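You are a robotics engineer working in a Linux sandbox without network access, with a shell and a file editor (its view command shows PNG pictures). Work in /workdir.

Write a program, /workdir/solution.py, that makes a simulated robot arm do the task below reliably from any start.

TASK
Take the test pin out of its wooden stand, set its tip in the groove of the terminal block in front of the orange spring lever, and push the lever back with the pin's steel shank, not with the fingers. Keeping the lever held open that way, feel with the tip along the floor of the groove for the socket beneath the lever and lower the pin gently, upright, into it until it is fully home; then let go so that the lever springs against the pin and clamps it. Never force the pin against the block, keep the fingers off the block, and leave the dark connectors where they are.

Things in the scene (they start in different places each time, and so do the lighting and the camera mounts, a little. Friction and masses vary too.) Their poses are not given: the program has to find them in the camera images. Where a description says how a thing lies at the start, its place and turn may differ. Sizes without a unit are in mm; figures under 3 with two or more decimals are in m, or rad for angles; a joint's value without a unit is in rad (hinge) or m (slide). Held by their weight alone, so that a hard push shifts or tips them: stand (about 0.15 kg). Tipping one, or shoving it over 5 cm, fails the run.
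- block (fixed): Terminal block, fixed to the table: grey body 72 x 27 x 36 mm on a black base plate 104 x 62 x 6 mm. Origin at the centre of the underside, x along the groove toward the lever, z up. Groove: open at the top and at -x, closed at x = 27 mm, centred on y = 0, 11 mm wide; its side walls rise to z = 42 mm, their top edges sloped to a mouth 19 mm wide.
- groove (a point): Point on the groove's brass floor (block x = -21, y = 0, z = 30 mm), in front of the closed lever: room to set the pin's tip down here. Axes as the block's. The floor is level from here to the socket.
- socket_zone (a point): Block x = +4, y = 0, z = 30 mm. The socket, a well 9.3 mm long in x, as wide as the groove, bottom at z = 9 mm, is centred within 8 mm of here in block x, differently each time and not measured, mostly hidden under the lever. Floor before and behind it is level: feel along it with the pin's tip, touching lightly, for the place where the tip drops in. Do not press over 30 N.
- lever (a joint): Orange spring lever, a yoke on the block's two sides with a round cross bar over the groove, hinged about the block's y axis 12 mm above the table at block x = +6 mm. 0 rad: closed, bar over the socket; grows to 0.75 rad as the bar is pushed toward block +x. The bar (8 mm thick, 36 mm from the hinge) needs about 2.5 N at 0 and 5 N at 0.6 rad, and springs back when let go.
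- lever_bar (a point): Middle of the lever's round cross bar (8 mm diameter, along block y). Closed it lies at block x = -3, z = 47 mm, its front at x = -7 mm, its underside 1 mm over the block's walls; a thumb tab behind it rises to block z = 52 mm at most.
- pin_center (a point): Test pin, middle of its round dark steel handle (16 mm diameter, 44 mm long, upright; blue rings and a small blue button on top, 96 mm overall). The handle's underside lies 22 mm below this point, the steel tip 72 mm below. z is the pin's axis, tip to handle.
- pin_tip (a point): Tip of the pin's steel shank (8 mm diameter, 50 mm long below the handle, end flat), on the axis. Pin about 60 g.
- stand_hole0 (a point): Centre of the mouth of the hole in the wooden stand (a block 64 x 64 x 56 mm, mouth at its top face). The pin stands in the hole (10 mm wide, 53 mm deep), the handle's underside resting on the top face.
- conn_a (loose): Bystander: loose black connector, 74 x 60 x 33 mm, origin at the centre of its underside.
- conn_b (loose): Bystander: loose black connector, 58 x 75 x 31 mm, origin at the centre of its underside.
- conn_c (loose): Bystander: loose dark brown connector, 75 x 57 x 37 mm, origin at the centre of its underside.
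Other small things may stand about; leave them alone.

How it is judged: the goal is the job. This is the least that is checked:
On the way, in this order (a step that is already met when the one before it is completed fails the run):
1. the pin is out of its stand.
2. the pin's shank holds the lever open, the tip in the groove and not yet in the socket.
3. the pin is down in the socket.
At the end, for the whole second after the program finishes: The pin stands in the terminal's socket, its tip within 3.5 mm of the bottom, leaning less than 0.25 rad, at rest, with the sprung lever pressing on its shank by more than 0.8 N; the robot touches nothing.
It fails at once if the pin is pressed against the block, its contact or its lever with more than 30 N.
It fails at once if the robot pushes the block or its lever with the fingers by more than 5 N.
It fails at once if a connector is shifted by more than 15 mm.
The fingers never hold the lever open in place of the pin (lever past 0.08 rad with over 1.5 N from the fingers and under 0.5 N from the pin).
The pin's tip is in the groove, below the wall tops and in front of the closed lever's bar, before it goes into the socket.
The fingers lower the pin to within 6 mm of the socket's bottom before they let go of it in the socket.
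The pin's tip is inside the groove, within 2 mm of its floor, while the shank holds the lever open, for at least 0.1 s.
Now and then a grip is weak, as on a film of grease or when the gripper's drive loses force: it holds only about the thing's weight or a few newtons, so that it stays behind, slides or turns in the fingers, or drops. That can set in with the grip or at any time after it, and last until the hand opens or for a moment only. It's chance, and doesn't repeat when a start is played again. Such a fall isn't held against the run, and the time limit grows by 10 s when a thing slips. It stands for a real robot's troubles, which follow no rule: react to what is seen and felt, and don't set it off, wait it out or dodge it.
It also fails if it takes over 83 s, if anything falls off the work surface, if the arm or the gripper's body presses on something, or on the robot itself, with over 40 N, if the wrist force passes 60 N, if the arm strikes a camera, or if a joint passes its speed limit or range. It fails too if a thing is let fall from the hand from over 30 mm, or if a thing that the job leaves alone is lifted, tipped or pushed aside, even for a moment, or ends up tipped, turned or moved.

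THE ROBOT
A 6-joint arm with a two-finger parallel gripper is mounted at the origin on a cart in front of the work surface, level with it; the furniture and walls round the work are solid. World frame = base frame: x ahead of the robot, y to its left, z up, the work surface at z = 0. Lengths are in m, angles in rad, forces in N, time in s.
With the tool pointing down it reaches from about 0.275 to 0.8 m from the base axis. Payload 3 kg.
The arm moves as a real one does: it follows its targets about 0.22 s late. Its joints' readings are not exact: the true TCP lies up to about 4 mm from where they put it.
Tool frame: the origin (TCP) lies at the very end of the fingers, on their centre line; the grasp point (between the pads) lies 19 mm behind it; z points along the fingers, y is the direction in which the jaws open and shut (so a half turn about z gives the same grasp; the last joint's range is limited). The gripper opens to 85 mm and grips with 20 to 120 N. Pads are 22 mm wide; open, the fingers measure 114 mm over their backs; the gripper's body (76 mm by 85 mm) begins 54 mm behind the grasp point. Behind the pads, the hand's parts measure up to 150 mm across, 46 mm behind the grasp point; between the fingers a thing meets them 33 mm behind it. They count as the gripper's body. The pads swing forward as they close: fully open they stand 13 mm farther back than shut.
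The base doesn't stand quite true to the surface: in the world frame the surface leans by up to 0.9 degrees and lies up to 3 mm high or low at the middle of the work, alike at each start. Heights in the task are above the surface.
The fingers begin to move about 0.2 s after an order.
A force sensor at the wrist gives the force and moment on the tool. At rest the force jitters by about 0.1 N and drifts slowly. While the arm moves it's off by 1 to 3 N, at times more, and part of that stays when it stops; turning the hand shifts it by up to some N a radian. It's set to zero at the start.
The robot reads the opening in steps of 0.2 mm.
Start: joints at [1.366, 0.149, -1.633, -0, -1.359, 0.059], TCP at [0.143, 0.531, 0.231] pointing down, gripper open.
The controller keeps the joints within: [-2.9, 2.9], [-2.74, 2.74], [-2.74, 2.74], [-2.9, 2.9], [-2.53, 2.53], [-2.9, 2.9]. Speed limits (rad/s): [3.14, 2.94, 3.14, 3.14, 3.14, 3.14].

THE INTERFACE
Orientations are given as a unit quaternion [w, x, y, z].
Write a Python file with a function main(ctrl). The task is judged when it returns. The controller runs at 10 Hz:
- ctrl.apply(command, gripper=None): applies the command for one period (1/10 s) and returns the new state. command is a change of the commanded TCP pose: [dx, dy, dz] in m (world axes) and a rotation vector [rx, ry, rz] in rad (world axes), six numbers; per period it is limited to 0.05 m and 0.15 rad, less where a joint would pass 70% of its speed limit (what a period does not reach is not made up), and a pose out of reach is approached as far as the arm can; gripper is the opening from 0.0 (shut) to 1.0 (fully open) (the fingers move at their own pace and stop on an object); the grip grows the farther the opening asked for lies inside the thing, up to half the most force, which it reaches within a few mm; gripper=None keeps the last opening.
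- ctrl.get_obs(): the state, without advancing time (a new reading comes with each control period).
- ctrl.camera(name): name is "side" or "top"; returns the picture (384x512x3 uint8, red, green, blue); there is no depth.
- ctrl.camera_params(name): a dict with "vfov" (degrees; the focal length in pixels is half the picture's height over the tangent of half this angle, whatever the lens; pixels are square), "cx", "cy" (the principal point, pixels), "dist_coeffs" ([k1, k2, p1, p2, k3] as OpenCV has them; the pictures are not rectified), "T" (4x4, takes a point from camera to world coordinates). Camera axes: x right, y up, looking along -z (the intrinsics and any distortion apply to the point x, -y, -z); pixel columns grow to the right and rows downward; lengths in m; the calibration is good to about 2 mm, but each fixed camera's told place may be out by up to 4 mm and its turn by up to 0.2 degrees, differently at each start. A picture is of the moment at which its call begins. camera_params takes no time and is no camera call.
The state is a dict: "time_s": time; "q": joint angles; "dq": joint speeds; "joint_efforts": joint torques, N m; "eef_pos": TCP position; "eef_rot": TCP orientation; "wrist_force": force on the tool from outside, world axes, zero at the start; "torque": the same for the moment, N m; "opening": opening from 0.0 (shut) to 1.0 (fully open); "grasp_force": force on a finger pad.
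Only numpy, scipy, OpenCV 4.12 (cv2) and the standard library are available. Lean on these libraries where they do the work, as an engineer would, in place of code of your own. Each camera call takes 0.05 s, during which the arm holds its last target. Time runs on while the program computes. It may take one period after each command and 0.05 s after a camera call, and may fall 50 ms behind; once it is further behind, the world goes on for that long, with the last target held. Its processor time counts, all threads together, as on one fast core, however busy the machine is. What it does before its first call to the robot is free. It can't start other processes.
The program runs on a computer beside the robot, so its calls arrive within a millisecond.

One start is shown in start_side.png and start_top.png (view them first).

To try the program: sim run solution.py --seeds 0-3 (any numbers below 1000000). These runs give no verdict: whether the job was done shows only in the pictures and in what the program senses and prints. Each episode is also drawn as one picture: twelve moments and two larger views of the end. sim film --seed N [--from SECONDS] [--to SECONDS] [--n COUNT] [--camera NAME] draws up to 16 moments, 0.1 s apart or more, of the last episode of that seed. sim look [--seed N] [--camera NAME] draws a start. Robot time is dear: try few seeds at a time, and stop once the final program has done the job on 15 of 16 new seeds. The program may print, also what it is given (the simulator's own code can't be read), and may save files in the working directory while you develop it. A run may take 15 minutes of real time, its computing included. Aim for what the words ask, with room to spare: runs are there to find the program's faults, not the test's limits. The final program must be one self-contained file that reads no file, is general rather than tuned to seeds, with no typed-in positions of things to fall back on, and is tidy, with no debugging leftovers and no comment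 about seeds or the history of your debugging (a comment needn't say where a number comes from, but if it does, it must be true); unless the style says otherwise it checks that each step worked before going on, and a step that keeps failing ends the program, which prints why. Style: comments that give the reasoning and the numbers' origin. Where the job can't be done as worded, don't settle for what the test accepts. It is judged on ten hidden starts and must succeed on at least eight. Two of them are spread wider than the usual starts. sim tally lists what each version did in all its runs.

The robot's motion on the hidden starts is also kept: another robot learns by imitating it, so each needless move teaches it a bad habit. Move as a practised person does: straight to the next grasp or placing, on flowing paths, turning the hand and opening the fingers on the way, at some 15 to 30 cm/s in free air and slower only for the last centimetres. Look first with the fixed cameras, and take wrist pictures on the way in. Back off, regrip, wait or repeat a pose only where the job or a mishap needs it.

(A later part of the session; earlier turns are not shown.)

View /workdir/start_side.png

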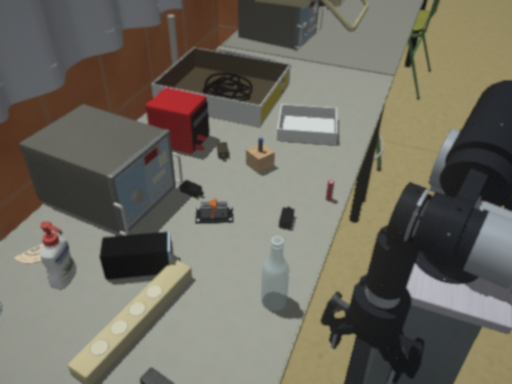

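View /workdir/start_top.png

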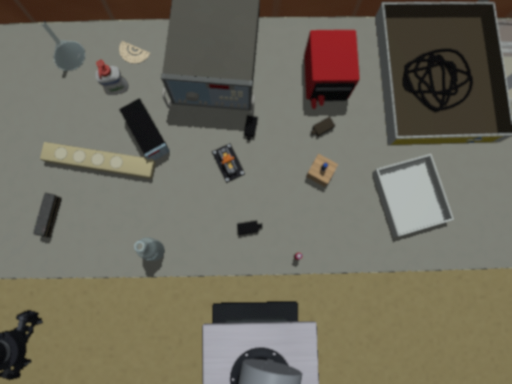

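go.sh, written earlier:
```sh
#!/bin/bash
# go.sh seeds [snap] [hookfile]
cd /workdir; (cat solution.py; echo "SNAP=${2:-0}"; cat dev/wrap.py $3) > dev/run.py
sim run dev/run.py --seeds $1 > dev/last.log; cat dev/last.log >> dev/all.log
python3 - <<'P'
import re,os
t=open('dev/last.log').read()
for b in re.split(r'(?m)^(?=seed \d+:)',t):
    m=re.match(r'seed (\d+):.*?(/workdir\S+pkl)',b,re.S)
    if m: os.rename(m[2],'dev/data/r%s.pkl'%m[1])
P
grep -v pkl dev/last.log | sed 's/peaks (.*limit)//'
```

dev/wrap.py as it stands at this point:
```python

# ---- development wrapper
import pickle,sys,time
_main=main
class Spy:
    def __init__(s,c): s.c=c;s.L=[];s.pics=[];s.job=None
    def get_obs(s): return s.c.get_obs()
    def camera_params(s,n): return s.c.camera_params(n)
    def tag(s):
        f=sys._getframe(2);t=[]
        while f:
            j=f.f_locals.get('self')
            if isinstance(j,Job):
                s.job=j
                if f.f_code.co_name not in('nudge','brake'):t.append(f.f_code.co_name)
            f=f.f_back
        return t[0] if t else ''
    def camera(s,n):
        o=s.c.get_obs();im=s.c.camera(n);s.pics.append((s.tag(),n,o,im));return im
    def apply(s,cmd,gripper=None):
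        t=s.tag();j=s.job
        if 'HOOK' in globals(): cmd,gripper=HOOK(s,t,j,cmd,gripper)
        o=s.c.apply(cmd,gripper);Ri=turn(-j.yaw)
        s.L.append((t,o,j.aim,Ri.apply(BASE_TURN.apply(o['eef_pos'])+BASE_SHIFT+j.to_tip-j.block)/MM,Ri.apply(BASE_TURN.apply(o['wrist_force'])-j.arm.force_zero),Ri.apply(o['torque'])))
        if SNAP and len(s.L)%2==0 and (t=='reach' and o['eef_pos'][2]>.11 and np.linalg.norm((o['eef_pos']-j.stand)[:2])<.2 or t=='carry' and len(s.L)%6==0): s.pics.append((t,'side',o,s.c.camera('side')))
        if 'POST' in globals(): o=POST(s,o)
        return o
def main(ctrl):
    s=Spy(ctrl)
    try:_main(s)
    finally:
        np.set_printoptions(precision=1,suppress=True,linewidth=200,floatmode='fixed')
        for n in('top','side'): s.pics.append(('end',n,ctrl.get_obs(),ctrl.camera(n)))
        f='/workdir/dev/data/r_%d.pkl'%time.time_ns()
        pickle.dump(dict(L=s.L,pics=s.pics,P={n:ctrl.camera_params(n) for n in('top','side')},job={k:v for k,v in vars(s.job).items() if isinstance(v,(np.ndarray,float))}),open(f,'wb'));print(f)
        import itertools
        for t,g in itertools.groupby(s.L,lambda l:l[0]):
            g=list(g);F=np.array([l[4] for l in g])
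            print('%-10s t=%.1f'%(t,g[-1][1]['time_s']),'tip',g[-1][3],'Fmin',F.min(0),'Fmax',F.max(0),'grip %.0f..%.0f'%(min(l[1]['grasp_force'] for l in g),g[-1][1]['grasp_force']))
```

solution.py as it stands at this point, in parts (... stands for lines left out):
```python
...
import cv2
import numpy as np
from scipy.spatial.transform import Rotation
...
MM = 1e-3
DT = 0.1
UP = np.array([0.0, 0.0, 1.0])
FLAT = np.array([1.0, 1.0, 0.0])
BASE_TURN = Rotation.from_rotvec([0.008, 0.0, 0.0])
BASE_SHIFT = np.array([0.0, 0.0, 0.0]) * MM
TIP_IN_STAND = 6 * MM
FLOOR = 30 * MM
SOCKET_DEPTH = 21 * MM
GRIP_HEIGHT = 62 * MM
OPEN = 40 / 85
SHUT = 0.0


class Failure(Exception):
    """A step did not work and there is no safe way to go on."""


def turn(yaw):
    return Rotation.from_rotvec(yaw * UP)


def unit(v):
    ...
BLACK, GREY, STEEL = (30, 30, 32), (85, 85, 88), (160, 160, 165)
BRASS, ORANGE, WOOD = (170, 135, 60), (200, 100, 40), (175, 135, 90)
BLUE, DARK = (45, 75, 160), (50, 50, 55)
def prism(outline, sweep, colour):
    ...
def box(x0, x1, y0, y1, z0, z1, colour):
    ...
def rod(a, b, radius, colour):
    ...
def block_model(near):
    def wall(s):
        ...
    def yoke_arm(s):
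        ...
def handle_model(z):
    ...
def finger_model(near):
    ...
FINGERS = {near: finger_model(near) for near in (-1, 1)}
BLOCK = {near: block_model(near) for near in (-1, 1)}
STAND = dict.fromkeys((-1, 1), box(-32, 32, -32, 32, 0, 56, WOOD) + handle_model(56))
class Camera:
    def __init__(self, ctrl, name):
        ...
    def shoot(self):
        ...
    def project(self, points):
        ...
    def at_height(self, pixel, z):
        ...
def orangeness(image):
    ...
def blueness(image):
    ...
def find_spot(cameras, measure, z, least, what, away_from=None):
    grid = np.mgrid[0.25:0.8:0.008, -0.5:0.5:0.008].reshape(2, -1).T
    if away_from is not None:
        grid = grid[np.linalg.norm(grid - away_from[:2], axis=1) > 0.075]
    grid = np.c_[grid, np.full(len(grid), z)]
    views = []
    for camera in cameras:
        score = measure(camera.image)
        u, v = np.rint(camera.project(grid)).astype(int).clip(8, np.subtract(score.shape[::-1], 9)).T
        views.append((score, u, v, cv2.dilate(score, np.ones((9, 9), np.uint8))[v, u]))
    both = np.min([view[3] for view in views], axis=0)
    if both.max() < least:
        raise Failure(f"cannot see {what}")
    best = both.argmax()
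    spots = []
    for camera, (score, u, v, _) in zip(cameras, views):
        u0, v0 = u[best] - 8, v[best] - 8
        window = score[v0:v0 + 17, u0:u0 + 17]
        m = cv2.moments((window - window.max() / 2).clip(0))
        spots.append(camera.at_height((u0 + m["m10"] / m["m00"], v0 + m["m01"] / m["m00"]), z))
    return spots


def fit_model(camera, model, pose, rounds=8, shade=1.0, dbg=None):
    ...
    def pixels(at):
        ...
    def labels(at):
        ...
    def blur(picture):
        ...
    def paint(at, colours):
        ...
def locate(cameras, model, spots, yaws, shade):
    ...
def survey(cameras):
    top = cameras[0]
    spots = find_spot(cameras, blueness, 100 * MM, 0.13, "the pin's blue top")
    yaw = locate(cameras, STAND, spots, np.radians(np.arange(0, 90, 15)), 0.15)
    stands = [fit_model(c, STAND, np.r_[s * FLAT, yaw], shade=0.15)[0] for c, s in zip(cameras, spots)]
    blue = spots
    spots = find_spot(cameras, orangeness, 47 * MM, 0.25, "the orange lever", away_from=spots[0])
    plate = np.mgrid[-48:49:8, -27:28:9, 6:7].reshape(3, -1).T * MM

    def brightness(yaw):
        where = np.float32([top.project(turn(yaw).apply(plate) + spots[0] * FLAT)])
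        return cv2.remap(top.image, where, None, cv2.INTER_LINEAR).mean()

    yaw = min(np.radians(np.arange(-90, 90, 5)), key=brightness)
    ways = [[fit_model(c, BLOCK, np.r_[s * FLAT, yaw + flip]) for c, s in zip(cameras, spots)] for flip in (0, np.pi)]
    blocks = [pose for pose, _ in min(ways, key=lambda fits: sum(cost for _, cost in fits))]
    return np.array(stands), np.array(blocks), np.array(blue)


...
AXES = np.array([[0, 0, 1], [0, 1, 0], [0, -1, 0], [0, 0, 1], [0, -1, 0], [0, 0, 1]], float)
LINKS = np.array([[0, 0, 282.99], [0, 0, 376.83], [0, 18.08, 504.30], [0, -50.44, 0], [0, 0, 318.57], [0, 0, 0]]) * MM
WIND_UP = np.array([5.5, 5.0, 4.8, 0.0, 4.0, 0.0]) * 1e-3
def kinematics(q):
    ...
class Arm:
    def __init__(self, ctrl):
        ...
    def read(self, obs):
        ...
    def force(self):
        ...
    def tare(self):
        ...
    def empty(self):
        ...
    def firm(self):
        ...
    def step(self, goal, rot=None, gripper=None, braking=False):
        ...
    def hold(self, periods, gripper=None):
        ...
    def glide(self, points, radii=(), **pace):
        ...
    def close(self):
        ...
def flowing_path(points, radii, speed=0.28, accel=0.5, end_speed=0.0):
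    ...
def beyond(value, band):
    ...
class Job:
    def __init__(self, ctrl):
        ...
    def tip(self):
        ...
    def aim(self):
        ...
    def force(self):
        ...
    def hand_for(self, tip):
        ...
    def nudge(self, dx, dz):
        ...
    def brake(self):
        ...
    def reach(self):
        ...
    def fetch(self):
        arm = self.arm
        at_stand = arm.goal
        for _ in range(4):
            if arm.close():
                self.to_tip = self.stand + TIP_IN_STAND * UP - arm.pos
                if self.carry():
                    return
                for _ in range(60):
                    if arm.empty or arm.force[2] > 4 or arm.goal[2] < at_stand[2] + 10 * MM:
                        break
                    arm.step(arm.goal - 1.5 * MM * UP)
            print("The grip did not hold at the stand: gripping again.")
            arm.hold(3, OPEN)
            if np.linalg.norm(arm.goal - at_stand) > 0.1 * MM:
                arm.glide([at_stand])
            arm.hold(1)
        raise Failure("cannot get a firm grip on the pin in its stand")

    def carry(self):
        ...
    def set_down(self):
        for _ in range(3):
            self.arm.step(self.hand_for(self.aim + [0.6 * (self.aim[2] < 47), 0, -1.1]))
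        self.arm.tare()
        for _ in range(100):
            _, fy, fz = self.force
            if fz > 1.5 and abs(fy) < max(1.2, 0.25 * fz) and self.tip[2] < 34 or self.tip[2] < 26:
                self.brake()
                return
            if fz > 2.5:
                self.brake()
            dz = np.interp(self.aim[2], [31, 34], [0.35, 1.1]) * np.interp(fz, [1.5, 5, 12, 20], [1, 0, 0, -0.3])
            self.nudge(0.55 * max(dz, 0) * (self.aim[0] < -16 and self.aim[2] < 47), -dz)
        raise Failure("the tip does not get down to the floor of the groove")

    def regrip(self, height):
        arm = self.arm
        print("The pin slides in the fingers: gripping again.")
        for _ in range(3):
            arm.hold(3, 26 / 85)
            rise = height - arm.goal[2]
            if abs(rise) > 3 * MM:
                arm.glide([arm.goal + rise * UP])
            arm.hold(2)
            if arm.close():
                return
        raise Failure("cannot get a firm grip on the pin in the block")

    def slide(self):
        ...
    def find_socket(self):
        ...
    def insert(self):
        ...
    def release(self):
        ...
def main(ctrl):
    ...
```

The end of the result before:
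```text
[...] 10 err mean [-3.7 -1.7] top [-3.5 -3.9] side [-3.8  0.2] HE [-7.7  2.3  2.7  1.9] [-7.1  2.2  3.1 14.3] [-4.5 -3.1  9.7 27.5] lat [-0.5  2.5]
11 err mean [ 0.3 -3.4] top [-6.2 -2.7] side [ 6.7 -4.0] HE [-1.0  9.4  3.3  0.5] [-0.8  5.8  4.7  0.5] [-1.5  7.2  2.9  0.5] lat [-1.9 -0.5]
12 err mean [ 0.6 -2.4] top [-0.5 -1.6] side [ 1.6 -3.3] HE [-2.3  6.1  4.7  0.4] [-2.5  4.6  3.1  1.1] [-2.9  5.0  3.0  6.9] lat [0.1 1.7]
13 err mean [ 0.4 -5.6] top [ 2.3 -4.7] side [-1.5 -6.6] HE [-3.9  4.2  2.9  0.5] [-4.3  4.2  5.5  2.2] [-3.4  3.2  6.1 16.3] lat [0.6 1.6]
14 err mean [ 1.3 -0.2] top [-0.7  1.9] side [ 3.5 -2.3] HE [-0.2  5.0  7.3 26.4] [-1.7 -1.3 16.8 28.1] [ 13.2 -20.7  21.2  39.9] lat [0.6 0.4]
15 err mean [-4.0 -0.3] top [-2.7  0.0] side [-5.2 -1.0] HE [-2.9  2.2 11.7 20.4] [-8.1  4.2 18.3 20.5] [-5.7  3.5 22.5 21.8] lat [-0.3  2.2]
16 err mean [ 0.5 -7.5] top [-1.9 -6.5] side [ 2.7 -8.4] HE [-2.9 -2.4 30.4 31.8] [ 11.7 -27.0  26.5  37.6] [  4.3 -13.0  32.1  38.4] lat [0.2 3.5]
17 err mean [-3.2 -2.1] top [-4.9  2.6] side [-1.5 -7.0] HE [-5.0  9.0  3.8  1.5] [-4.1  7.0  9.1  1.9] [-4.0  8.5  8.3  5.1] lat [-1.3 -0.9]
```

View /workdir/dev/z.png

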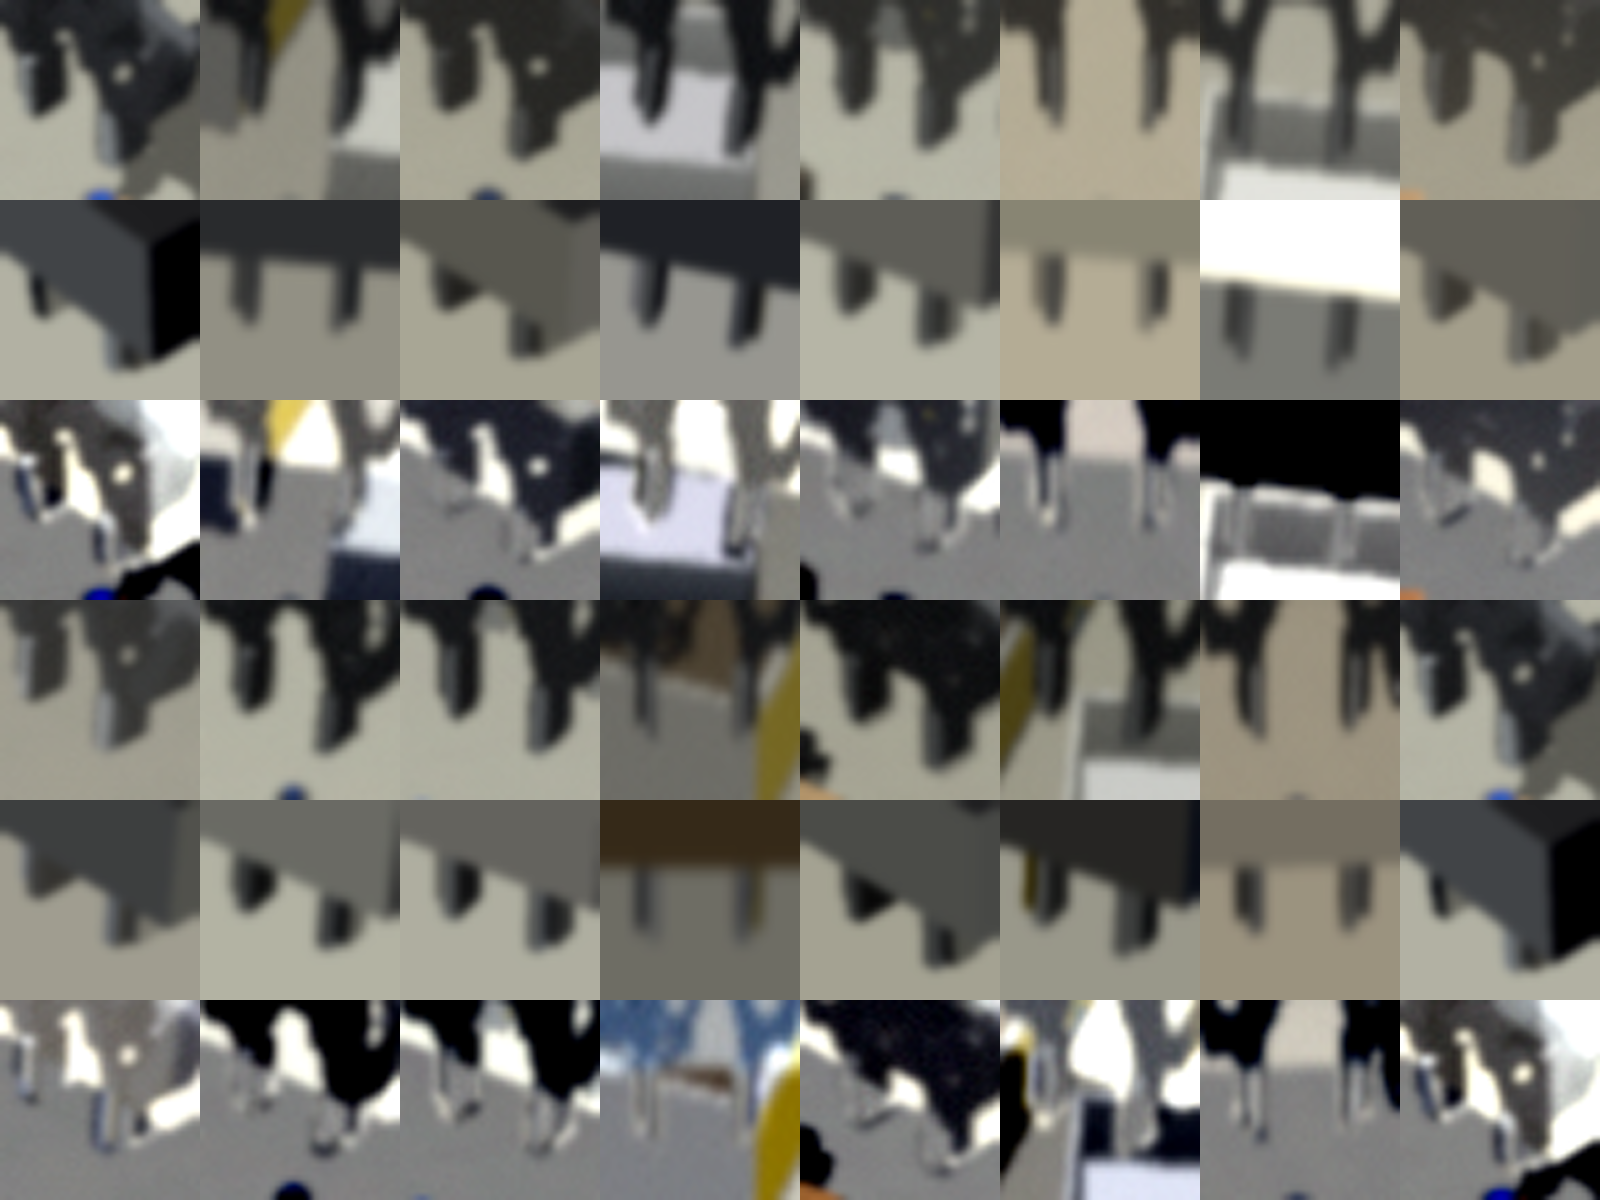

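```bash
cd /workdir; cp solution.py dev/v2.py; cat > solution.py <<'E'
"""Take the test pin from its stand and clamp it in the socket of the spring terminal.

The fixed cameras locate stand and block once, before the arm hides them; the rest is done by feel.
The hand takes the pin with the jaws closing along the groove, so that the lever's push goes flat
into a pad and cannot turn the pin. It then keeps its heading: whatever error camera and arm have
in common at the stand and at the block drops out.
"""
import cv2
import numpy as np
from scipy.spatial.transform import Rotation

cv2.setNumThreads(1)  # processor time is charged for all threads together

MM = 1e-3
PERIOD = 0.1
UP = np.array([0.0, 0.0, 1.0])
FLAT = np.array([1.0, 1.0, 0.0])

# All poses are kept in a frame level with the work surface. The base's lean is alike at each
# start; it was measured from the heights at which the pin meets the groove's floor across the table.
LEVEL = Rotation.from_rotvec([0.0062, 0.0024, 0.0])

# Places of the pin's tip in mm, from the task's dimensions.
TIP_IN_STAND = 6    # stand 56 high, shank 50 long
TIP_CARRIED = 96    # 40 over the stand, which leaves room to round the path's corners
FLOOR = 30
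SOCKET_DEPTH = 21
LANDING_X = -18     # the shank meets the closed bar at -11; the jaws may have shifted the pin by 6
HANDLE_TOP = 94     # above the tip
# The fingers end 6 mm above the handle's underside: clear of the stand, pads wholly on the handle.
TIP_BEYOND_TCP = 56

OPEN = 40 / 85      # 12 mm to spare on each side of the handle
LOOSE = 24 / 85     # lets go, but still fences the handle in
SHUT = 0.0


class Failure(Exception):
    """A step did not work and there is no safe way to go on."""


def turn(yaw):
    return Rotation.from_rotvec(yaw * UP)


def unit(vector):
    return vector / np.linalg.norm(vector)


def beyond(value, band):
    """The part of a value that lies outside +-band."""
    return value - np.clip(value, -band, band)


# ------------------------------------------------------------------------------------------------
# Models for the vision: lists of (corners, outward normal, usual colour), far patches first.
# Sizes are in mm, from the task; screws, yoke, tab and colours were read off the pictures.

BLACK, GREY, STEEL = (30, 30, 32), (85, 85, 88), (160, 160, 165)
BRASS, ORANGE, WOOD = (170, 135, 60), (200, 100, 40), (175, 135, 90)
BLUE, DARK = (45, 75, 160), (50, 50, 55)


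def prism(outline, sweep, colour):
    a = np.array(outline, float) * MM
    b = a + np.array(sweep) * MM
    middle = (a + b).mean(0) / 2
    sides = [np.array([a[i - 1], a[i], b[i], b[i - 1]]) for i in range(len(a))]
    patches = []
    for face in [a, b] + sides:
        normal = np.cross(face[1] - face[0], face[2] - face[1])
        patches.append((face, normal * np.sign(normal @ (face[0] - middle)), colour))
    return patches


def box(x0, x1, y0, y1, z0, z1, colour):
    return prism([(x0, y0, z0), (x1, y0, z0), (x1, y1, z0), (x0, y1, z0)], (0, 0, z1 - z0), colour)


def rod(a, b, radius, colour):
    """A cylinder is only a few pixels wide, so it is drawn as a single patch."""
    across = np.linalg.svd([np.subtract(b, a)])[2][1:]
    angles = np.arange(12) * np.pi / 6
    ring = radius * np.c_[np.cos(angles), np.sin(angles)] @ across
    return [(np.vstack([a + ring, b + ring]) * MM, None, colour)]


def block_model(near):
    """The block for a camera on its +y (near = 1) or -y (near = -1) side."""
    def wall(side):
        section = [(5.5, 6), (13.5, 6), (13.5, 42), (9.5, 42), (5.5, 38)]
        return prism([(-36, side * y, z) for y, z in section], (72, 0, 0), GREY)

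    def yoke_arm(side):
        section = [(2.5, 9), (9.5, 10), (0.5, 48), (-6.5, 46)]
        return prism([(x, side * 14, z) for x, z in section], (0, side * 4, 0), ORANGE)

    patches = box(-52, 52, -31, 31, 0, 6, BLACK)
    for x in (-44.5, 44.5):
        for y in (-23.5, 23.5):
            patches += rod((x, y, 6), (x, y, 12), 3.5, STEEL)
    patches += yoke_arm(-near) + wall(-near)
    patches += box(-36, -26, -5.5, 5.5, 6, 30, GREY) + box(-26, 27, -5.5, 5.5, 29, 30, BRASS)
    patches += box(27, 36, -9.5, 9.5, 30, 42, GREY) + wall(near)
    patches += box(-3, 11.5, -11, 11, 47, 51, ORANGE) + rod((-3, -14, 47), (-3, 14, 47), 4, ORANGE)
    return patches + yoke_arm(near)


def stand_model():
    """The stand with the pin's handle on it."""
    patches = box(-32, 32, -32, 32, 0, 56, WOOD)
    for z0, z1, radius, colour in [(56, 59, 8, BLUE), (59, 97, 8, DARK), (97, 100, 8, BLUE), (100, 102, 5, BLUE)]:
        patches += rod((0, 0, z0), (0, 0, z1), radius, colour)
    return patches


BLOCK = {near: block_model(near) for near in (-1, 1)}
STAND = dict.fromkeys((-1, 1), stand_model())


# ------------------------------------------------------------------------------------------------
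# Vision

class Camera:
    """A fixed camera and its latest picture."""

    def __init__(self, ctrl, name):
        self.ctrl, self.name = ctrl, name
        self.shoot()
        params = ctrl.camera_params(name)
        focal = len(self.image) / 2 / np.tan(np.radians(params["vfov"]) / 2)
        self.K = np.array([[focal, 0, params["cx"]], [0, focal, params["cy"]], [0, 0, 1]])
        self.dist = np.asarray(params["dist_coeffs"], float)
        pose = np.asarray(params["T"])
        self.pos = LEVEL.apply(pose[:3, 3])
        self.axes = LEVEL.as_matrix() @ pose[:3, :3] * [1, -1, -1]  # as OpenCV has them

    def shoot(self):
        self.image = self.ctrl.camera(self.name).astype(np.float32)

    def project(self, points):
        local = (np.reshape(points, (-1, 3)) - self.pos) @ self.axes
        return cv2.projectPoints(local, np.zeros(3), np.zeros(3), self.K, self.dist)[0][:, 0]

    def at_height(self, pixel, z):
        x, y = cv2.undistortPoints(np.array([[pixel]], float), self.K, self.dist)[0, 0]
        ray = self.axes @ [x, y, 1]
        return self.pos + ray * (z - self.pos[2]) / ray[2]


# About half the lowest score that the pin's top (0.26) and the lever (0.47) had in sample pictures.
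BLUE_ENOUGH = 0.13
ORANGE_ENOUGH = 0.25


def blueness(image):
    """Colour scores are divided by the brightness, which varies with lighting and shadows."""
    r, g, b = cv2.split(image)
    return (b - np.maximum(r, g)).clip(0) / (b + 20)


def orangeness(image):
    """Asks for red > green > blue, which rules out red and yellow, in a patch as small as the lever."""
    r, g, b = cv2.split(image)
    score = np.minimum(np.minimum(2 * (r - g), 4 * (g - b)), r - b).clip(0) / (r + 20)
    score = cv2.morphologyEx(score, cv2.MORPH_TOPHAT, np.ones((11, 11), np.uint8))
    return cv2.GaussianBlur(score, (0, 0), 1.5)


def find_spot(cameras, measure, least, z, what, away_from=None):
    """Find the place within reach, at height z, where all cameras see a colour; one point per camera."""
    grid = np.mgrid[0.25:0.8:0.008, -0.5:0.5:0.008].reshape(2, -1).T
    if away_from is not None:
        grid = grid[np.linalg.norm(grid - away_from[:2], axis=1) > 0.075]
    grid = np.c_[grid, np.full(len(grid), z)]
    scores = [measure(camera.image) for camera in cameras]
    pixels = [np.rint(camera.project(grid)).astype(int).clip(8, np.subtract(score.shape[::-1], 9))
              for camera, score in zip(cameras, scores)]
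    slack = np.ones((9, 9), np.uint8)  # +-4 pixels cover the calibration error and the grid's pitch
    agreed = np.min([cv2.dilate(score, slack)[at[:, 1], at[:, 0]] for score, at in zip(scores, pixels)], axis=0)
    if agreed.max() < least:
        raise Failure(f"cannot see {what}")
    spots = []
    for camera, score, at in zip(cameras, scores, pixels):
        u, v = at[agreed.argmax()] - 8
        window = score[v:v + 17, u:u + 17]
        m = cv2.moments((window - window.max() / 2).clip(0))
        spots.append(camera.at_height((u + m["m10"] / m["m00"], v + m["m01"] / m["m00"]), z))
    return spots


def fit_model(camera, model, place, yaw, rounds=8, shade=1.0):
    """Move a model over the table until its drawing matches the picture; gives [x, y, 0, yaw], misfit.

    A pixel is nearly 3 mm and the pin has 1.5 mm of play, so whole shapes are matched, by
    Gauss-Newton steps. The patches' colours are solved for, as the lighting is unknown.
    shade < 1 plays down differences that a shadow on the table could cause.
    """
    fine = 4  # drawn at four times the camera's resolution
    pose = np.r_[place * FLAT, yaw]
    eye = turn(-yaw).apply(camera.pos - pose[:3])
    patches = [p for p in model[1 if eye[1] > 0 else -1] if p[1] is None or p[1] @ (eye - p[0][0]) > 0]
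    corners = np.vstack([p[0] for p in patches])
    cuts = np.cumsum([len(p[0]) for p in patches])[:-1]
    count = len(patches) + 1  # label 0 is the table

    def pixels(at):
        return camera.project(turn(at[3]).apply(corners) + at[:3])

    low = np.maximum(pixels(pose).min(0).astype(int) - 5, 0)
    high = np.minimum(pixels(pose).max(0).astype(int) + 7, camera.image.shape[1::-1])
    w, h = high - low
    seen = camera.image[low[1]:high[1], low[0]:high[0]]
    table = np.median(np.vstack([seen[0], seen[-1], seen[:, 0], seen[:, -1]]), axis=0)
    mix = np.float32((np.eye(3) - (1 - shade) * np.outer(unit(table), unit(table))) / shade ** 0.5)
    seen = seen.reshape(-1, 3) @ mix
    usual = np.float32([table] + [p[2] for p in patches]) @ mix
    bins = ((np.arange(h * fine) // fine)[:, None] * w + np.arange(w * fine) // fine) * count

    def labels(at):
        canvas = np.zeros((h * fine, w * fine), np.uint8)
        points = np.rint(((pixels(at) - low + 0.5) * fine - 0.5) * 16).astype(np.int32)
        for i, polygon in enumerate(np.split(points, cuts)):
            cv2.fillConvexPoly(canvas, cv2.convexHull(polygon), i + 1, shift=4)
        return canvas

    def blur(picture):
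        return cv2.GaussianBlur(picture, (7, 7), 1.0).reshape(w * h, -1)  # the cameras' blur, as fitted

    def paint(at, palette):
        return blur(cv2.resize(palette.take(labels(at), 0), (w, h), interpolation=cv2.INTER_AREA))

    steps = np.diag([0.8 * MM, 0.8 * MM, 0, 0.025])[[0, 1, 3]]  # each moves an edge by about a fine pixel
    weights = np.ones(w * h, np.float32)
    for done in range(rounds + 1):
        cover = np.bincount((bins + labels(pose)).ravel(), minlength=w * h * count)
        cover = blur(np.float32(cover.reshape(h, w, count)) / fine ** 2)
        # Cauchy weights drop shadows and things in front; their scale tightens as the fit closes in.
        scale = 10 + 30 / 2 ** done
        for _ in range(2):
            # A slight pull toward the usual colours settles patches that are all but hidden.
            weighted = cover.T * weights
            normal = weighted @ cover + 0.1 * np.eye(count, dtype=np.float32)
            colours = np.linalg.solve(normal, weighted @ seen + 0.1 * usual)
            residual = seen - cover @ colours
            weights = 1 / (1 + (residual ** 2).mean(1) / scale ** 2)
        if done == rounds:
            break
        slopes = np.stack([paint(pose + s, colours) - paint(pose - s, colours) for s in steps], 2) / 2
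        # Only the part of a move that a change of colours cannot mimic tells about the pose.
        slopes = slopes.reshape(w * h, -1)
        slopes = (slopes - cover @ np.linalg.solve(normal, weighted @ slopes)).reshape(-1, len(steps))
        root = np.sqrt(np.repeat(weights, 3))
        move = np.linalg.lstsq(slopes * root[:, None], residual.ravel() * root, rcond=None)[0]
        pose += move.clip(-3, 3) @ steps
        if done > 2 and abs(move).max() < 0.08:
            break
    return pose, -np.log(weights).mean()


def find_stand(cameras):
    """The stand's pose according to each camera; the first is the top one."""
    spots = find_spot(cameras, blueness, BLUE_ENOUGH, (TIP_IN_STAND + HANDLE_TOP) * MM, "the pin's blue top")
    shade = 0.15  # wood differs from the table in hue, hardly in brightness
    yaw = min(np.radians(np.arange(0, 90, 15)),
              key=lambda yaw: fit_model(cameras[0], STAND, spots[0], yaw, 0, shade)[1])
    return np.array([fit_model(camera, STAND, spot, yaw, shade=shade)[0] for camera, spot in zip(cameras, spots)])


def find_block(cameras, stand):
    """The block's pose according to each camera; the stand is left out, as wood can look orange."""
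    spots = find_spot(cameras, orangeness, ORANGE_ENOUGH, 47 * MM, "the orange lever", away_from=stand)
    plate = np.mgrid[-48:49:8, -27:28:9, 6:7].reshape(3, -1).T * MM

    def brightness(yaw):
        where = np.float32([cameras[0].project(turn(yaw).apply(plate) + spots[0] * FLAT)])
        return cv2.remap(cameras[0].image, where, None, cv2.INTER_LINEAR).mean()

    # The black plate gives the groove's line; the better fit of lever and floor gives its direction.
    line = min(np.radians(np.arange(-90, 90, 5)), key=brightness)
    ways = [[fit_model(camera, BLOCK, spot, yaw) for camera, spot in zip(cameras, spots)]
            for yaw in (line, line + np.pi)]
    return np.array([pose for pose, _ in min(ways, key=lambda fits: sum(misfit for _, misfit in fits))])


# ------------------------------------------------------------------------------------------------
# Motion

# Joint axes and the links that follow them, fitted to the robot's own joint and TCP readings.
AXES = np.array([[0, 0, 1], [0, 1, 0], [0, -1, 0], [0, 0, 1], [0, -1, 0], [0, 0, 1]], float)
LINKS = MM * np.array([[0, 0, 282.99], [0, 0, 376.83], [0, 18.08, 504.30],
                       [0, -50.44, 0], [0, 0, 318.57], [0, 0, TIP_BEYOND_TCP]])
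ELBOW = 2
# Dry friction over servo stiffness (rad), from the joint efforts: a joint that turns round stands
# still until its target has moved by twice this, some 5 mm at the hand. The roll joints hardly matter.
WIND_UP = np.array([5.5, 5.0, 4.8, 0.0, 4.0, 0.0]) * 1e-3


def kinematics(q):
    """Position, orientation and Jacobian of the point where the hand holds the pin's tip."""
    pos, rot, axes, pivots = np.zeros(3), LEVEL.as_matrix(), [], []
    for axis, link, angle in zip(AXES, LINKS, q):
        axes.append(rot @ axis)
        pivots.append(pos)
        rot = rot @ cv2.Rodrigues(axis * angle)[0]
        pos = pos + rot @ link
    return pos, Rotation.from_matrix(rot * [-1, -1, 1]), np.c_[np.cross(axes, pos - pivots), axes].T


def tcp_pose(q):
    pos, rot, _ = kinematics(q)
    return pos - rot.apply(TIP_BEYOND_TCP * MM * UP), rot


def flowing_path(points, radii=(), end_speed=0.0, least_periods=1):
    """One point per period along a line with rounded corners; it brakes half as hard as it starts."""
    speed, accel = 0.28, 0.45
    t = np.linspace(0, 1, 30)[:, None]
    line = [points[0]]
    for before, corner, after, radius in zip(points, points[1:], points[2:], radii):
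        a, b = corner + radius * unit(before - corner), corner + radius * unit(after - corner)
        line.extend((1 - t) ** 2 * a + 2 * t * (1 - t) * corner + t ** 2 * b)
    line = np.array(line + [points[-1]])
    along = np.r_[0, np.cumsum(np.linalg.norm(np.diff(line, axis=0), axis=1))]
    if along[-1] < 0.1 * MM:
        return line[-1:]
    s = np.linspace(0, along[-1], 1000)
    v = np.sqrt(np.minimum(2 * accel * s, end_speed ** 2 + accel * (s[-1] - s))).clip(max=speed)
    time = np.r_[0, np.cumsum(2 * np.diff(s) / (v[1:] + v[:-1]))]
    periods = int(np.ceil(max(time[-1] / PERIOD, least_periods)))
    s = np.interp(np.linspace(0, time[-1], periods + 1)[1:], time, s)
    return np.stack([np.interp(s, along, axis) for axis in line.T], 1)


class Arm:
    """Steers the point where the pin's tip is held: `goal` is where it is sent, `pos` where it is."""

    def __init__(self, ctrl):
        self.ctrl = ctrl
        self.force_zero = np.zeros(3)
        self.readings = []
        self.read(ctrl.get_obs())
        self.q = np.array(self.obs["q"])
        self.goal, self.goal_rot, _ = kinematics(self.q)
        self.sent = tcp_pose(self.q)
        self.sense = np.zeros(6)  # which way each joint last went, -1 to 1
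        self.boost = np.zeros(6)

    def read(self, obs):
        self.obs = obs
        self.pos = kinematics(obs["q"])[0]
        self.readings.append(LEVEL.apply(obs["wrist_force"]))

    @property
    def force(self):
        return self.readings[-1] - self.force_zero

    def tare(self):
        self.force_zero = np.median(self.readings[-5:], axis=0)

    @property
    def empty(self):
        return self.obs["opening"] < 10 / 85  # on the handle it reads 14 to 16 mm

    @property
    def firm(self):
        return not self.empty and self.obs["grasp_force"] > 45  # a sound grip reads 58 N

    def step(self, goal, rot=None, gripper=None, elbow=None, braking=False):
        """Head for a goal for one period.

        elbow: least advance of the elbow joint. An elbow that sticks while the shoulder goes on
            rams the tip into the floor, so in the block it is kept from turning round; the hand
            leans about the tip instead, by about a degree in all.
        braking: the step only takes back travel that the lagging arm has not made yet.
        """
        before = self.q
        self.goal = goal
        if rot is not None:
            self.goal_rot = rot
        for _ in range(3):
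            pos, rot, jacobian = kinematics(self.q)
            self.q = self.q + np.linalg.solve(jacobian, np.r_[goal - pos, (self.goal_rot * rot.inv()).as_rotvec()])
        if elbow is not None and (short := before[ELBOW] + elbow - self.q[ELBOW]) > 0:
            lean = np.linalg.solve(jacobian, np.r_[0, 0, 0, jacobian[3:, ELBOW]])
            self.q = self.q + lean * short / lean[ELBOW]
            self.goal_rot = kinematics(self.q)[1]

        # A joint that turns round gets its wind-up at once. The servo's integrator then takes it
        # over at about 40 % a period, but halts under loads from about 5 N (both as observed).
        # Opening fingers are about to shed the load.
        load = 0 if gripper else np.linalg.norm(self.force)
        self.boost *= np.interp(load, [4, 5.5], [0.62, 1])
        if not braking:
            sense = np.clip(self.sense + (self.q - before) / 0.2e-3, -1, 1)
            self.boost += (sense - self.sense) * WIND_UP
            self.sense = sense

        pos, rot = tcp_pose(self.q + self.boost)
        change = [pos - self.sent[0], (rot * self.sent[1].inv()).as_rotvec()]
        self.sent = pos, rot
        self.read(self.ctrl.apply(LEVEL.inv().apply(change).ravel(), gripper))

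    def glide(self, *points, radii=()):
        for point in flowing_path([self.goal, *points], radii):
            self.step(point)

    def open(self, opening):
        for _ in range(8):  # the fingers start after two periods and take one or two more
            self.step(self.goal, gripper=opening)
            if self.obs["opening"] > 20 / 85:
                return
        raise Failure("the fingers do not open")

    def close(self):
        """Close the fingers; tells whether they hold the handle firmly."""
        for _ in range(7):
            self.step(self.goal, gripper=SHUT)
            if self.firm:
                return True
        return False


# ------------------------------------------------------------------------------------------------
# The job. At the block, lengths are mm and forces N in the block's axes, speeds mm per period.
# The arm gives way by 1 mm for 10 N upward or 4 N sideways (measured) and a force is answered
# three periods late. So the floor is met at 0.3 mm a period, for some 10 N at most, and the
# force loops correct only a quarter or so of their error each period.

class Job:
    def __init__(self, ctrl):
        cameras = [Camera(ctrl, "top"), Camera(ctrl, "side")]
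        self.side = cameras[1]
        stands = find_stand(cameras)
        blocks = find_block(cameras, stands[0])
        # The stated calibration errors can part the two views by some 20 mm, but not turn them.
        apart = max(np.linalg.norm(top[:2] - side[:2]) for top, side in (stands, blocks))
        if apart > 30 * MM or abs(blocks[0, 3] - blocks[1, 3]) > 0.2:
            raise Failure("the two cameras disagree about the stand or the block")
        # The side camera looks slantwise along y, where its errors are twice the top camera's.
        self.stand = stands[0, :3] + [0.5, 0.2, 0] * (stands[1, :3] - stands[0, :3])
        # The way from stand to block is taken from the top view alone, so that its offset cancels;
        # against the groove's walls this proved good to about 1 mm.
        self.block = self.stand + blocks[0, :3] - stands[0, :3]
        self.yaw = blocks[:, 3].mean()
        self.arm = Arm(ctrl)
        self.to_tip = np.zeros(3)  # from the arm's steered point to the real tip
        self.floor = FLOOR         # as last felt

    def in_block(self, point):
        return turn(-self.yaw).apply(point + self.to_tip - self.block) / MM

    def goal_for(self, tip):
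        return self.block + turn(self.yaw).apply(np.multiply(tip, MM)) - self.to_tip

    @property
    def tip(self):
        return self.in_block(self.arm.pos)

    @property
    def aim(self):
        return self.in_block(self.arm.goal)

    @property
    def force(self):
        return turn(-self.yaw).apply(self.arm.force)

    def sees_pin(self, tip):
        """Whether the side camera sees the blue top of a pin standing there, give or take 5 pixels."""
        self.side.shoot()
        u, v = np.rint(self.side.project(tip + HANDLE_TOP * MM * UP)[0]).astype(int)
        return blueness(self.side.image)[v - 5:v + 6, u - 5:u + 6].max() > BLUE_ENOUGH / 2  # in the hand's shadow

    def reach(self):
        """One sweep to the pin, turning the hand and setting the fingers on the way."""
        arm = self.arm
        start = arm.goal_rot
        # Of the two equal grasps take the nearer, unless the last joint (range 2.9) would run out.
        bearing = [np.arctan2(p[1], p[0]) for p in (arm.goal, self.stand, self.block)]
        last_joint = arm.q[5] + np.subtract(bearing[1:], bearing[0])
        grasps = [turn(self.yaw + side * np.pi / 2) * Rotation.from_rotvec([np.pi, 0, 0]) for side in (1, -1)]
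        swing = min(((grasp * start.inv()).as_rotvec() for grasp in grasps),
                    key=lambda swing: (abs(last_joint - swing[2]).max() > 2.75, abs(swing[2])))
        # The fingers cross 0.26 m above the table, over bystanders as tall as a bottle (0.2 m). The
        # turn takes 80 % of the way, and 15 periods a radian keep it under 0.15 rad a period.
        path = flowing_path([arm.goal, self.stand + 0.21 * UP, self.stand + TIP_IN_STAND * MM * UP], [0.12],
                            least_periods=15 * abs(swing[2]))
        for i, point in enumerate(path):
            share = min(1, (i + 1) / (0.8 * len(path)))
            arm.step(point, Rotation.from_rotvec(swing * share ** 2 * (3 - 2 * share)) * start, OPEN)

    def fetch(self):
        """Grip the pin and bring it over the groove; tells whether the grip held all the way."""
        arm = self.arm
        seat = arm.goal
        for _ in range(4):
            if arm.close():
                self.to_tip = seat - arm.pos
                brought, held = self.carry(seat)
                if brought:
                    return held
            print("The grip did not hold at the stand: gripping again.")
            self.return_to_stand(seat)
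        raise Failure("cannot get a firm grip on the pin in its stand")

    def carry(self, seat):
        """Draw the pin out and swing it over; tells whether it came along and whether the grip held."""
        arm = self.arm
        over = self.goal_for([-30, 0, TIP_CARRIED])
        # The path ends 4 mm over the walls, at the speed with which set_down goes on.
        path = flowing_path([seat, self.stand + TIP_CARRIED * MM * UP, over, self.goal_for([-29, 0, 46])],
                            [0.035, 0.035], end_speed=0.011)
        held = True
        for point in path:
            if not held and np.linalg.norm(point - over) < 0.03:
                # The pin may hang lower by nearly a pad's length, so the way down is felt from higher up.
                arm.glide(self.goal_for([-23, 0, min(80, self.aim[2])]))
                break
            arm.step(point)
            held &= arm.firm
            in_hole = np.linalg.norm(arm.pos - seat) < 35 * MM
            if arm.empty or (in_hole and not held):
                arm.step(arm.goal + (arm.pos - arm.goal) * 0.7, braking=True)
                return False, False
        return True, held

    def return_to_stand(self, seat):
        """Bring the open fingers back round a pin that has stayed in its hole or slid back into it."""
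        arm = self.arm
        if arm.empty and arm.pos[2] > seat[2] + 20 * MM:
            arm.glide(seat + 0.08 * UP)  # high enough for the side camera to see under the fingers
            arm.open(OPEN)
            if not self.sees_pin(seat):
                raise Failure("the pin has fallen out of the fingers and is not in its stand")
        else:
            # Put the pin most of the way back, stopping if it has slid and seats early.
            while arm.goal[2] > seat[2] + 8 * MM and arm.force[2] < 3:
                arm.step(seat * FLAT + (arm.goal[2] - 1.2 * MM) * UP)
            arm.open(OPEN)
        arm.glide(seat)

    def nudge(self, dx, dz, elbow=0.0):
        """One period of motion in the groove, giving way sideways to its slopes and walls."""
        if self.arm.empty:
            raise Failure("the pin has fallen out of the fingers at the block")
        dy = np.clip(0.08 * beyond(self.force[1], 0.7), -0.5, 0.5)  # 0.7 N: the noise at these speeds
        self.arm.step(self.goal_for(self.aim + [dx, dy, dz]), elbow=elbow)

    def brake(self):
        """On meeting something at speed, take back the lead that would press the tip into it."""
        lead = self.tip[2] - self.aim[2]
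        if lead > 2:
            self.arm.step(self.arm.goal + (lead - 1) * MM * UP, braking=True)

    def set_down(self):
        """Lower the tip to the floor before the lever; tells whether it met it at the expected height.

        It comes in slantwise, so that the joints already run the way the slide needs them to.
        """
        pressed = 0
        for period in range(120):
            if period == 3:
                self.arm.tare()  # slow by now, and still in the air
            _, fy, fz = self.force if period >= 3 else np.zeros(3)
            # A slope pushes sideways as well as up; the floor only up.
            pressed = pressed + 1 if fz > 1.5 and abs(fy) < max(1.2, 0.25 * fz) else 0
            if fz > 1.5 and abs(self.tip[2] - FLOOR) < 2:
                return True
            if pressed > 5 or self.tip[2] < FLOOR - 2:
                return False
            if fz > 2.5:
                self.brake()
            dz = np.interp(self.aim[2] - FLOOR, [0.5, 3], [0.3, 1.1]) * np.interp(fz, [1.5, 5], [1, 0])
            if self.aim[2] > 47:
                self.nudge(0, -0.7 * dz, elbow=None)
            else:
                self.nudge(0.7 * dz * (self.aim[0] < LANDING_X + 1), -dz, elbow=0.4e-3 * (dz > 0))
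        raise Failure("the tip does not get down to the floor of the groove")

    def slide(self):
        """Push the lever back with the tip on the floor until it dips; False if the pin slips instead."""
        heights = [self.tip[2]]
        for _ in range(150):
            fx, _, fz = self.force
            self.floor = np.median(heights[-15:])
            if not self.arm.firm:
                return False
            # On the floor the height is steady to 0.1 mm; it has sunk by 0.3 mm about 1 mm before
            # the socket's middle. There the lever always pushes back; without that it is a slip.
            if self.tip[2] < self.floor - 0.3 and fz < 4:
                return fx < -1.5
            # The socket lies at x = 12 at most, and the tip meets the groove's end at 23.
            if self.tip[0] > 21 or fx < -16:
                break
            heights.append(self.tip[2])
            # 5 N on the floor stands well clear of the lever's friction (1.5 N).
            dx = np.interp(fz, [1, 2.5, 10, 15], [0.2, 0.6, 0.6, 0])
            self.nudge(dx, np.clip(0.025 * (fz - 5), -0.2, 0.25))
        raise Failure("felt no socket along the groove")

    def lower(self, speed):
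        """One period down the socket, keeping off its end walls: along x only the lever should push."""
        fx, _, fz = self.force
        lever = 3 + 0.1 * (self.tip[0] + 11)  # measured: 3 N at the closed bar, 5 N 20 mm on
        dx = np.clip(0.07 * beyond(fx + lever, 0.7), -0.4, 0.4)
        self.nudge(dx, -speed * np.interp(fz, [4, 8, 14, 20], [1, 0, 0, -0.3]))

    def insert(self):
        """Lower the pin until it is home; False if it sticks on the way."""
        self.arm.step(self.goal_for(self.aim - [0.6, 0, 0.3]), elbow=0.0, braking=True)  # the slide's overrun
        for _ in range(60):
            depth = self.floor - self.tip[2]
            if depth > SOCKET_DEPTH - 1.5 and self.force[2] > 5:
                return True
            # A slipping pin is followed as far as the fingers stay well clear of the lever (7 mm).
            if depth > SOCKET_DEPTH + 5:
                self.press_home()
                return True
            # Slow at the mouth and at the bottom.
            self.lower(min(np.interp(depth, [1, 2.5], [0.35, 1.2]),
                           np.interp(self.floor - self.aim[2], [18, SOCKET_DEPTH], [1.2, 0.3])))
        return False

    def press_home(self):
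        """The hand went past the socket's depth and felt no bottom: make sure with a fresh grip."""
        for _ in range(2):
            # From a third of the way up, the pads find the handle wherever the pin has stopped.
            self.regrip(self.floor - SOCKET_DEPTH + 7)
            self.arm.glide(self.arm.goal + 2 * MM * UP)  # takes off the push of the closing pads
            for period in range(100):
                if period > 3 and self.force[2] > 5:
                    return
                if self.floor - self.tip[2] > SOCKET_DEPTH + 5:
                    break
                self.lower(0.35)
        raise Failure("cannot feel the bottom of the socket")

    def regrip(self, height):
        """Take a fresh grip, with the hand at a new height, while the block carries the pin."""
        print("The pin is not held properly: gripping again.")
        for _ in range(3):
            self.arm.open(LOOSE)
            self.arm.glide(self.goal_for([*self.aim[:2], height]))
            if self.arm.close():
                return
        raise Failure("cannot get a firm grip on the pin in the block")

    def start_over(self):
        """Ease the lever shut, stand the pin on its flat tip before it, and grip it afresh."""
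        arm = self.arm
        if arm.firm and self.tip[0] > LANDING_X + 7:
            arm.glide(self.goal_for([*self.aim[:2], self.floor + 2]))
        while self.aim[0] > LANDING_X + 0.5:
            self.nudge(-min(1.2, self.aim[0] - LANDING_X), 0, elbow=None)
        if arm.firm and self.force[2] < 1.5:
            self.set_down()
        self.regrip(FLOOR)
        self.to_tip[2] = FLOOR * MM - arm.pos[2]
        self.floor = FLOOR
        arm.glide(self.goal_for(self.aim + [-2, 0, 6]))

    def plug_in(self, held):
        for _ in range(4):
            if self.set_down() and held and self.slide() and self.insert():
                return
            self.start_over()
            held = True
        raise Failure("the pin keeps slipping or sticking on its way into the socket")

    def release(self):
        """Let the lever take the pin, rise clear of its handle, and see that it has stayed."""
        arm = self.arm
        home = arm.pos + self.to_tip
        arm.open(OPEN)
        arm.glide(arm.goal + 0.08 * UP)
        if not self.sees_pin(home):
            raise Failure("the pin was pressed home, but the camera does not see it there")


def main(ctrl):
    try:
        job = Job(ctrl)
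        job.reach()
        held = job.fetch()
        job.plug_in(held)
        job.release()
        print("The pin is home in the socket.")
    except Failure as reason:
        print(f"Stopped: {reason}.")
E
python3 - <<'E'
w=open('dev/wrap.py').read()
w=w.replace("Ri.apply(BASE_TURN.apply(o['eef_pos'])+BASE_SHIFT+j.to_tip-j.block)/MM","j.in_block(kinematics(o['q'])[0])").replace('BASE_TURN','LEVEL').replace("('nudge','brake')","('nudge','brake','lower')")
w=w.replace("g[-1][1]['grasp_force']))","g[-1][1]['grasp_force']),'lean %.3f'%np.arccos(-kinematics(g[-1][1]['q'])[1].apply(UP)[2]))")
open('dev/wrap.py','w').write(w)
E
sed -i 's/BASE_TURN/LEVEL/' dev/sn.py; dev/go.sh 8-13 | grep -v -e reach -e release -e printed -e drawn
```

```text
seed 8: ran (19.67 s, 0.12 s of it while the program computed)
  : {'wrist_N': 12.87, 'joint_speed': 0.28}
    The grip did not hold at the stand: gripping again.
    The pin is home in the socket.
    fetch      t=4.3 tip [125.2 225.1   7.1] Fmin [-0.0 -0.2 -0.2] Fmax [0.5 0.4 8.5] grip 0..58 lean 0.001
    carry      t=4.7 tip [124.4 224.8  16.8] Fmin [-0.3 -0.1 -0.8] Fmax [0.9 1.0 8.6] grip 15..15 lean 0.001
    return_to_stand t=5.5 tip [121.9 225.2   6.3] Fmin [-0.5 -0.3 -0.9] Fmax [0.9 0.5 0.3] grip 0..0 lean 0.004
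    fetch      t=5.9 tip [123.1 225.0   4.5] Fmin [ 0.2 -0.3 -0.3] Fmax [0.4 0.0 7.7] grip 0..58 lean 0.002
    carry      t=8.2 tip [-28.6   1.6  54.6] Fmin [-1.9 -1.2 -2.4] Fmax [2.4 2.6 7.8] grip 58..58 lean 0.003
    set_down   t=10.3 tip [-17.2   0.2  30.1] Fmin [-0.6 -0.8 -0.8] Fmax [0.8 0.3 3.5] grip 58..59 lean 0.002
    slide      t=14.1 tip [ 3.0  0.3 29.7] Fmin [-4.9 -1.9  0.4] Fmax [0.2 1.2 7.7] grip 59..59 lean 0.005
    insert     t=16.8 tip [ 3.0 -0.1  9.0] Fmin [-6.5 -0.5  1.0] Fmax [-4.4  0.5  5.4] grip 59..59 lean 0.018
seed 9: ran (19.77 s, 0.12 s of it while the program computed)
  : {'wrist_N': 13.67, 'joint_speed': 0.31}
    The pin is home in the socket.
    fetch      t=5.0 tip [ -82.1 -339.7    7.2] Fmin [-0.1 -0.5 -0.3] Fmax [0.3 1.1 9.7] grip 0..58 lean 0.001
    carry      t=7.6 tip [-29.4  -1.9  54.3] Fmin [-0.8 -3.2 -2.1] Fmax [1.9 1.6 9.9] grip 58..58 lean 0.001
    set_down   t=9.7 tip [-17.2   0.8  30.0] Fmin [-0.8 -0.3 -1.1] Fmax [0.4 0.2 3.6] grip 58..59 lean 0.001
    slide      t=14.1 tip [ 4.6 -0.2 29.5] Fmin [-6.5 -0.7  1.9] Fmax [-1.1  1.0 11.6] grip 59..59 lean 0.009
    insert     t=16.9 tip [5.7 0.0 9.0] Fmin [-6.9 -0.4  0.2] Fmax [-4.5  0.2  8.0] grip 59..59 lean 0.022
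seed 10: ran (18.38 s, 0.13 s of it while the program computed)
  : {'wrist_N': 9.99, 'joint_speed': 0.19}
    The pin is home in the socket.
    fetch      t=4.5 tip [-140.8  259.9    7.1] Fmin [-1.3 -0.5 -0.1] Fmax [0.1 0.3 7.9] grip 0..58 lean 0.001
    carry      t=6.9 tip [-29.4   0.2  54.4] Fmin [-1.3 -2.3 -2.0] Fmax [1.0 1.4 8.5] grip 58..58 lean 0.001
    set_down   t=9.0 tip [-17.4   0.3  30.0] Fmin [-1.1 -0.5 -0.7] Fmax [0.3 0.3 3.2] grip 58..58 lean 0.001
    slide      t=12.8 tip [ 2.6  0.3 29.6] Fmin [-5.2 -0.5  1.4] Fmax [-1.1  0.4  8.0] grip 59..59 lean 0.005
    insert     t=15.5 tip [3.2 0.3 9.0] Fmin [-7.5 -0.1  1.3] Fmax [-3.9  0.3  5.5] grip 59..59 lean 0.016
seed 11: ran (18.19 s, 0.14 s of it while the program computed)
  : {'wrist_N': 14.34, 'joint_speed': 0.21}
    The pin is home in the socket.
    fetch      t=3.7 tip [-145.8  300.6    7.2] Fmin [-0.1 -0.6  0.1] Fmax [ 0.6  0.1 10.2] grip 0..59 lean 0.001
    carry      t=6.2 tip [-30.2   0.4  54.4] Fmin [-1.9 -2.0 -2.5] Fmax [2.0 1.4 9.9] grip 58..58 lean 0.002
    set_down   t=8.3 tip [-17.5   0.5  29.9] Fmin [-0.7 -0.7 -1.1] Fmax [0.4 0.9 3.7] grip 58..59 lean 0.001
    slide      t=12.2 tip [ 2.4  1.0 29.7] Fmin [-6.0 -0.2  0.8] Fmax [-0.7  1.9 10.6] grip 59..59 lean 0.002
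    insert     t=15.3 tip [3.8 0.8 9.0] Fmin [-4.8 -0.1 -2.1] Fmax [-3.0  1.2  8.3] grip 58..59 lean 0.015
seed 12: ran (19.17 s, 0.12 s of it while the program computed)
  : {'wrist_N': 11.88, 'joint_speed': 0.23}
    The pin is home in the socket.
    fetch      t=4.5 tip [  66.7 -232.5    7.1] Fmin [-2.2 -0.1 -0.4] Fmax [-0.2  0.5 10.5] grip 0..58 lean 0.001
    carry      t=6.7 tip [-27.5  -1.8  55.2] Fmin [-2.3 -1.4 -2.8] Fmax [ 0.2  1.1 10.2] grip 58..58 lean 0.001
    set_down   t=8.8 tip [-17.2   0.2  30.0] Fmin [-1.3 -0.6 -0.7] Fmax [0.3 0.7 3.6] grip 58..59 lean 0.000
    slide      t=13.5 tip [ 7.4 -1.6 29.7] Fmin [-7.5 -0.7  2.6] Fmax [-1.6  1.5  7.5] grip 59..59 lean 0.010
    insert     t=16.3 tip [8.3 1.4 9.1] Fmin [-7.6 -3.9  0.2] Fmax [-3.5  1.3  8.0] grip 59..59 lean 0.018
seed 13: ran (19.68 s, 0.13 s of it while the program computed)
  : {'wrist_N': 8.77, 'joint_speed': 0.2}
    The pin is home in the socket.
    fetch      t=4.8 tip [ 149.6 -280.0    7.1] Fmin [-1.2 -0.1 -0.2] Fmax [0.1 0.5 7.7] grip 0..58 lean 0.001
    carry      t=7.3 tip [-28.0  -2.1  54.4] Fmin [-1.1 -1.0 -1.7] Fmax [2.3 1.5 8.4] grip 58..58 lean 0.001
    set_down   t=9.4 tip [-17.2   0.2  30.1] Fmin [-0.8 -0.2 -0.5] Fmax [0.5 0.6 3.0] grip 58..59 lean 0.000
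    slide      t=14.3 tip [ 8.6 -1.6 29.7] Fmin [-6.6 -0.7  2.4] Fmax [-0.9  2.3  7.7] grip 59..59 lean 0.009
    insert     t=16.8 tip [ 8.9 -1.0 10.2] Fmin [-6.8 -0.4  0.4] Fmax [-4.6  1.2  6.7] grip 59..59 lean 0.020
6 run
```

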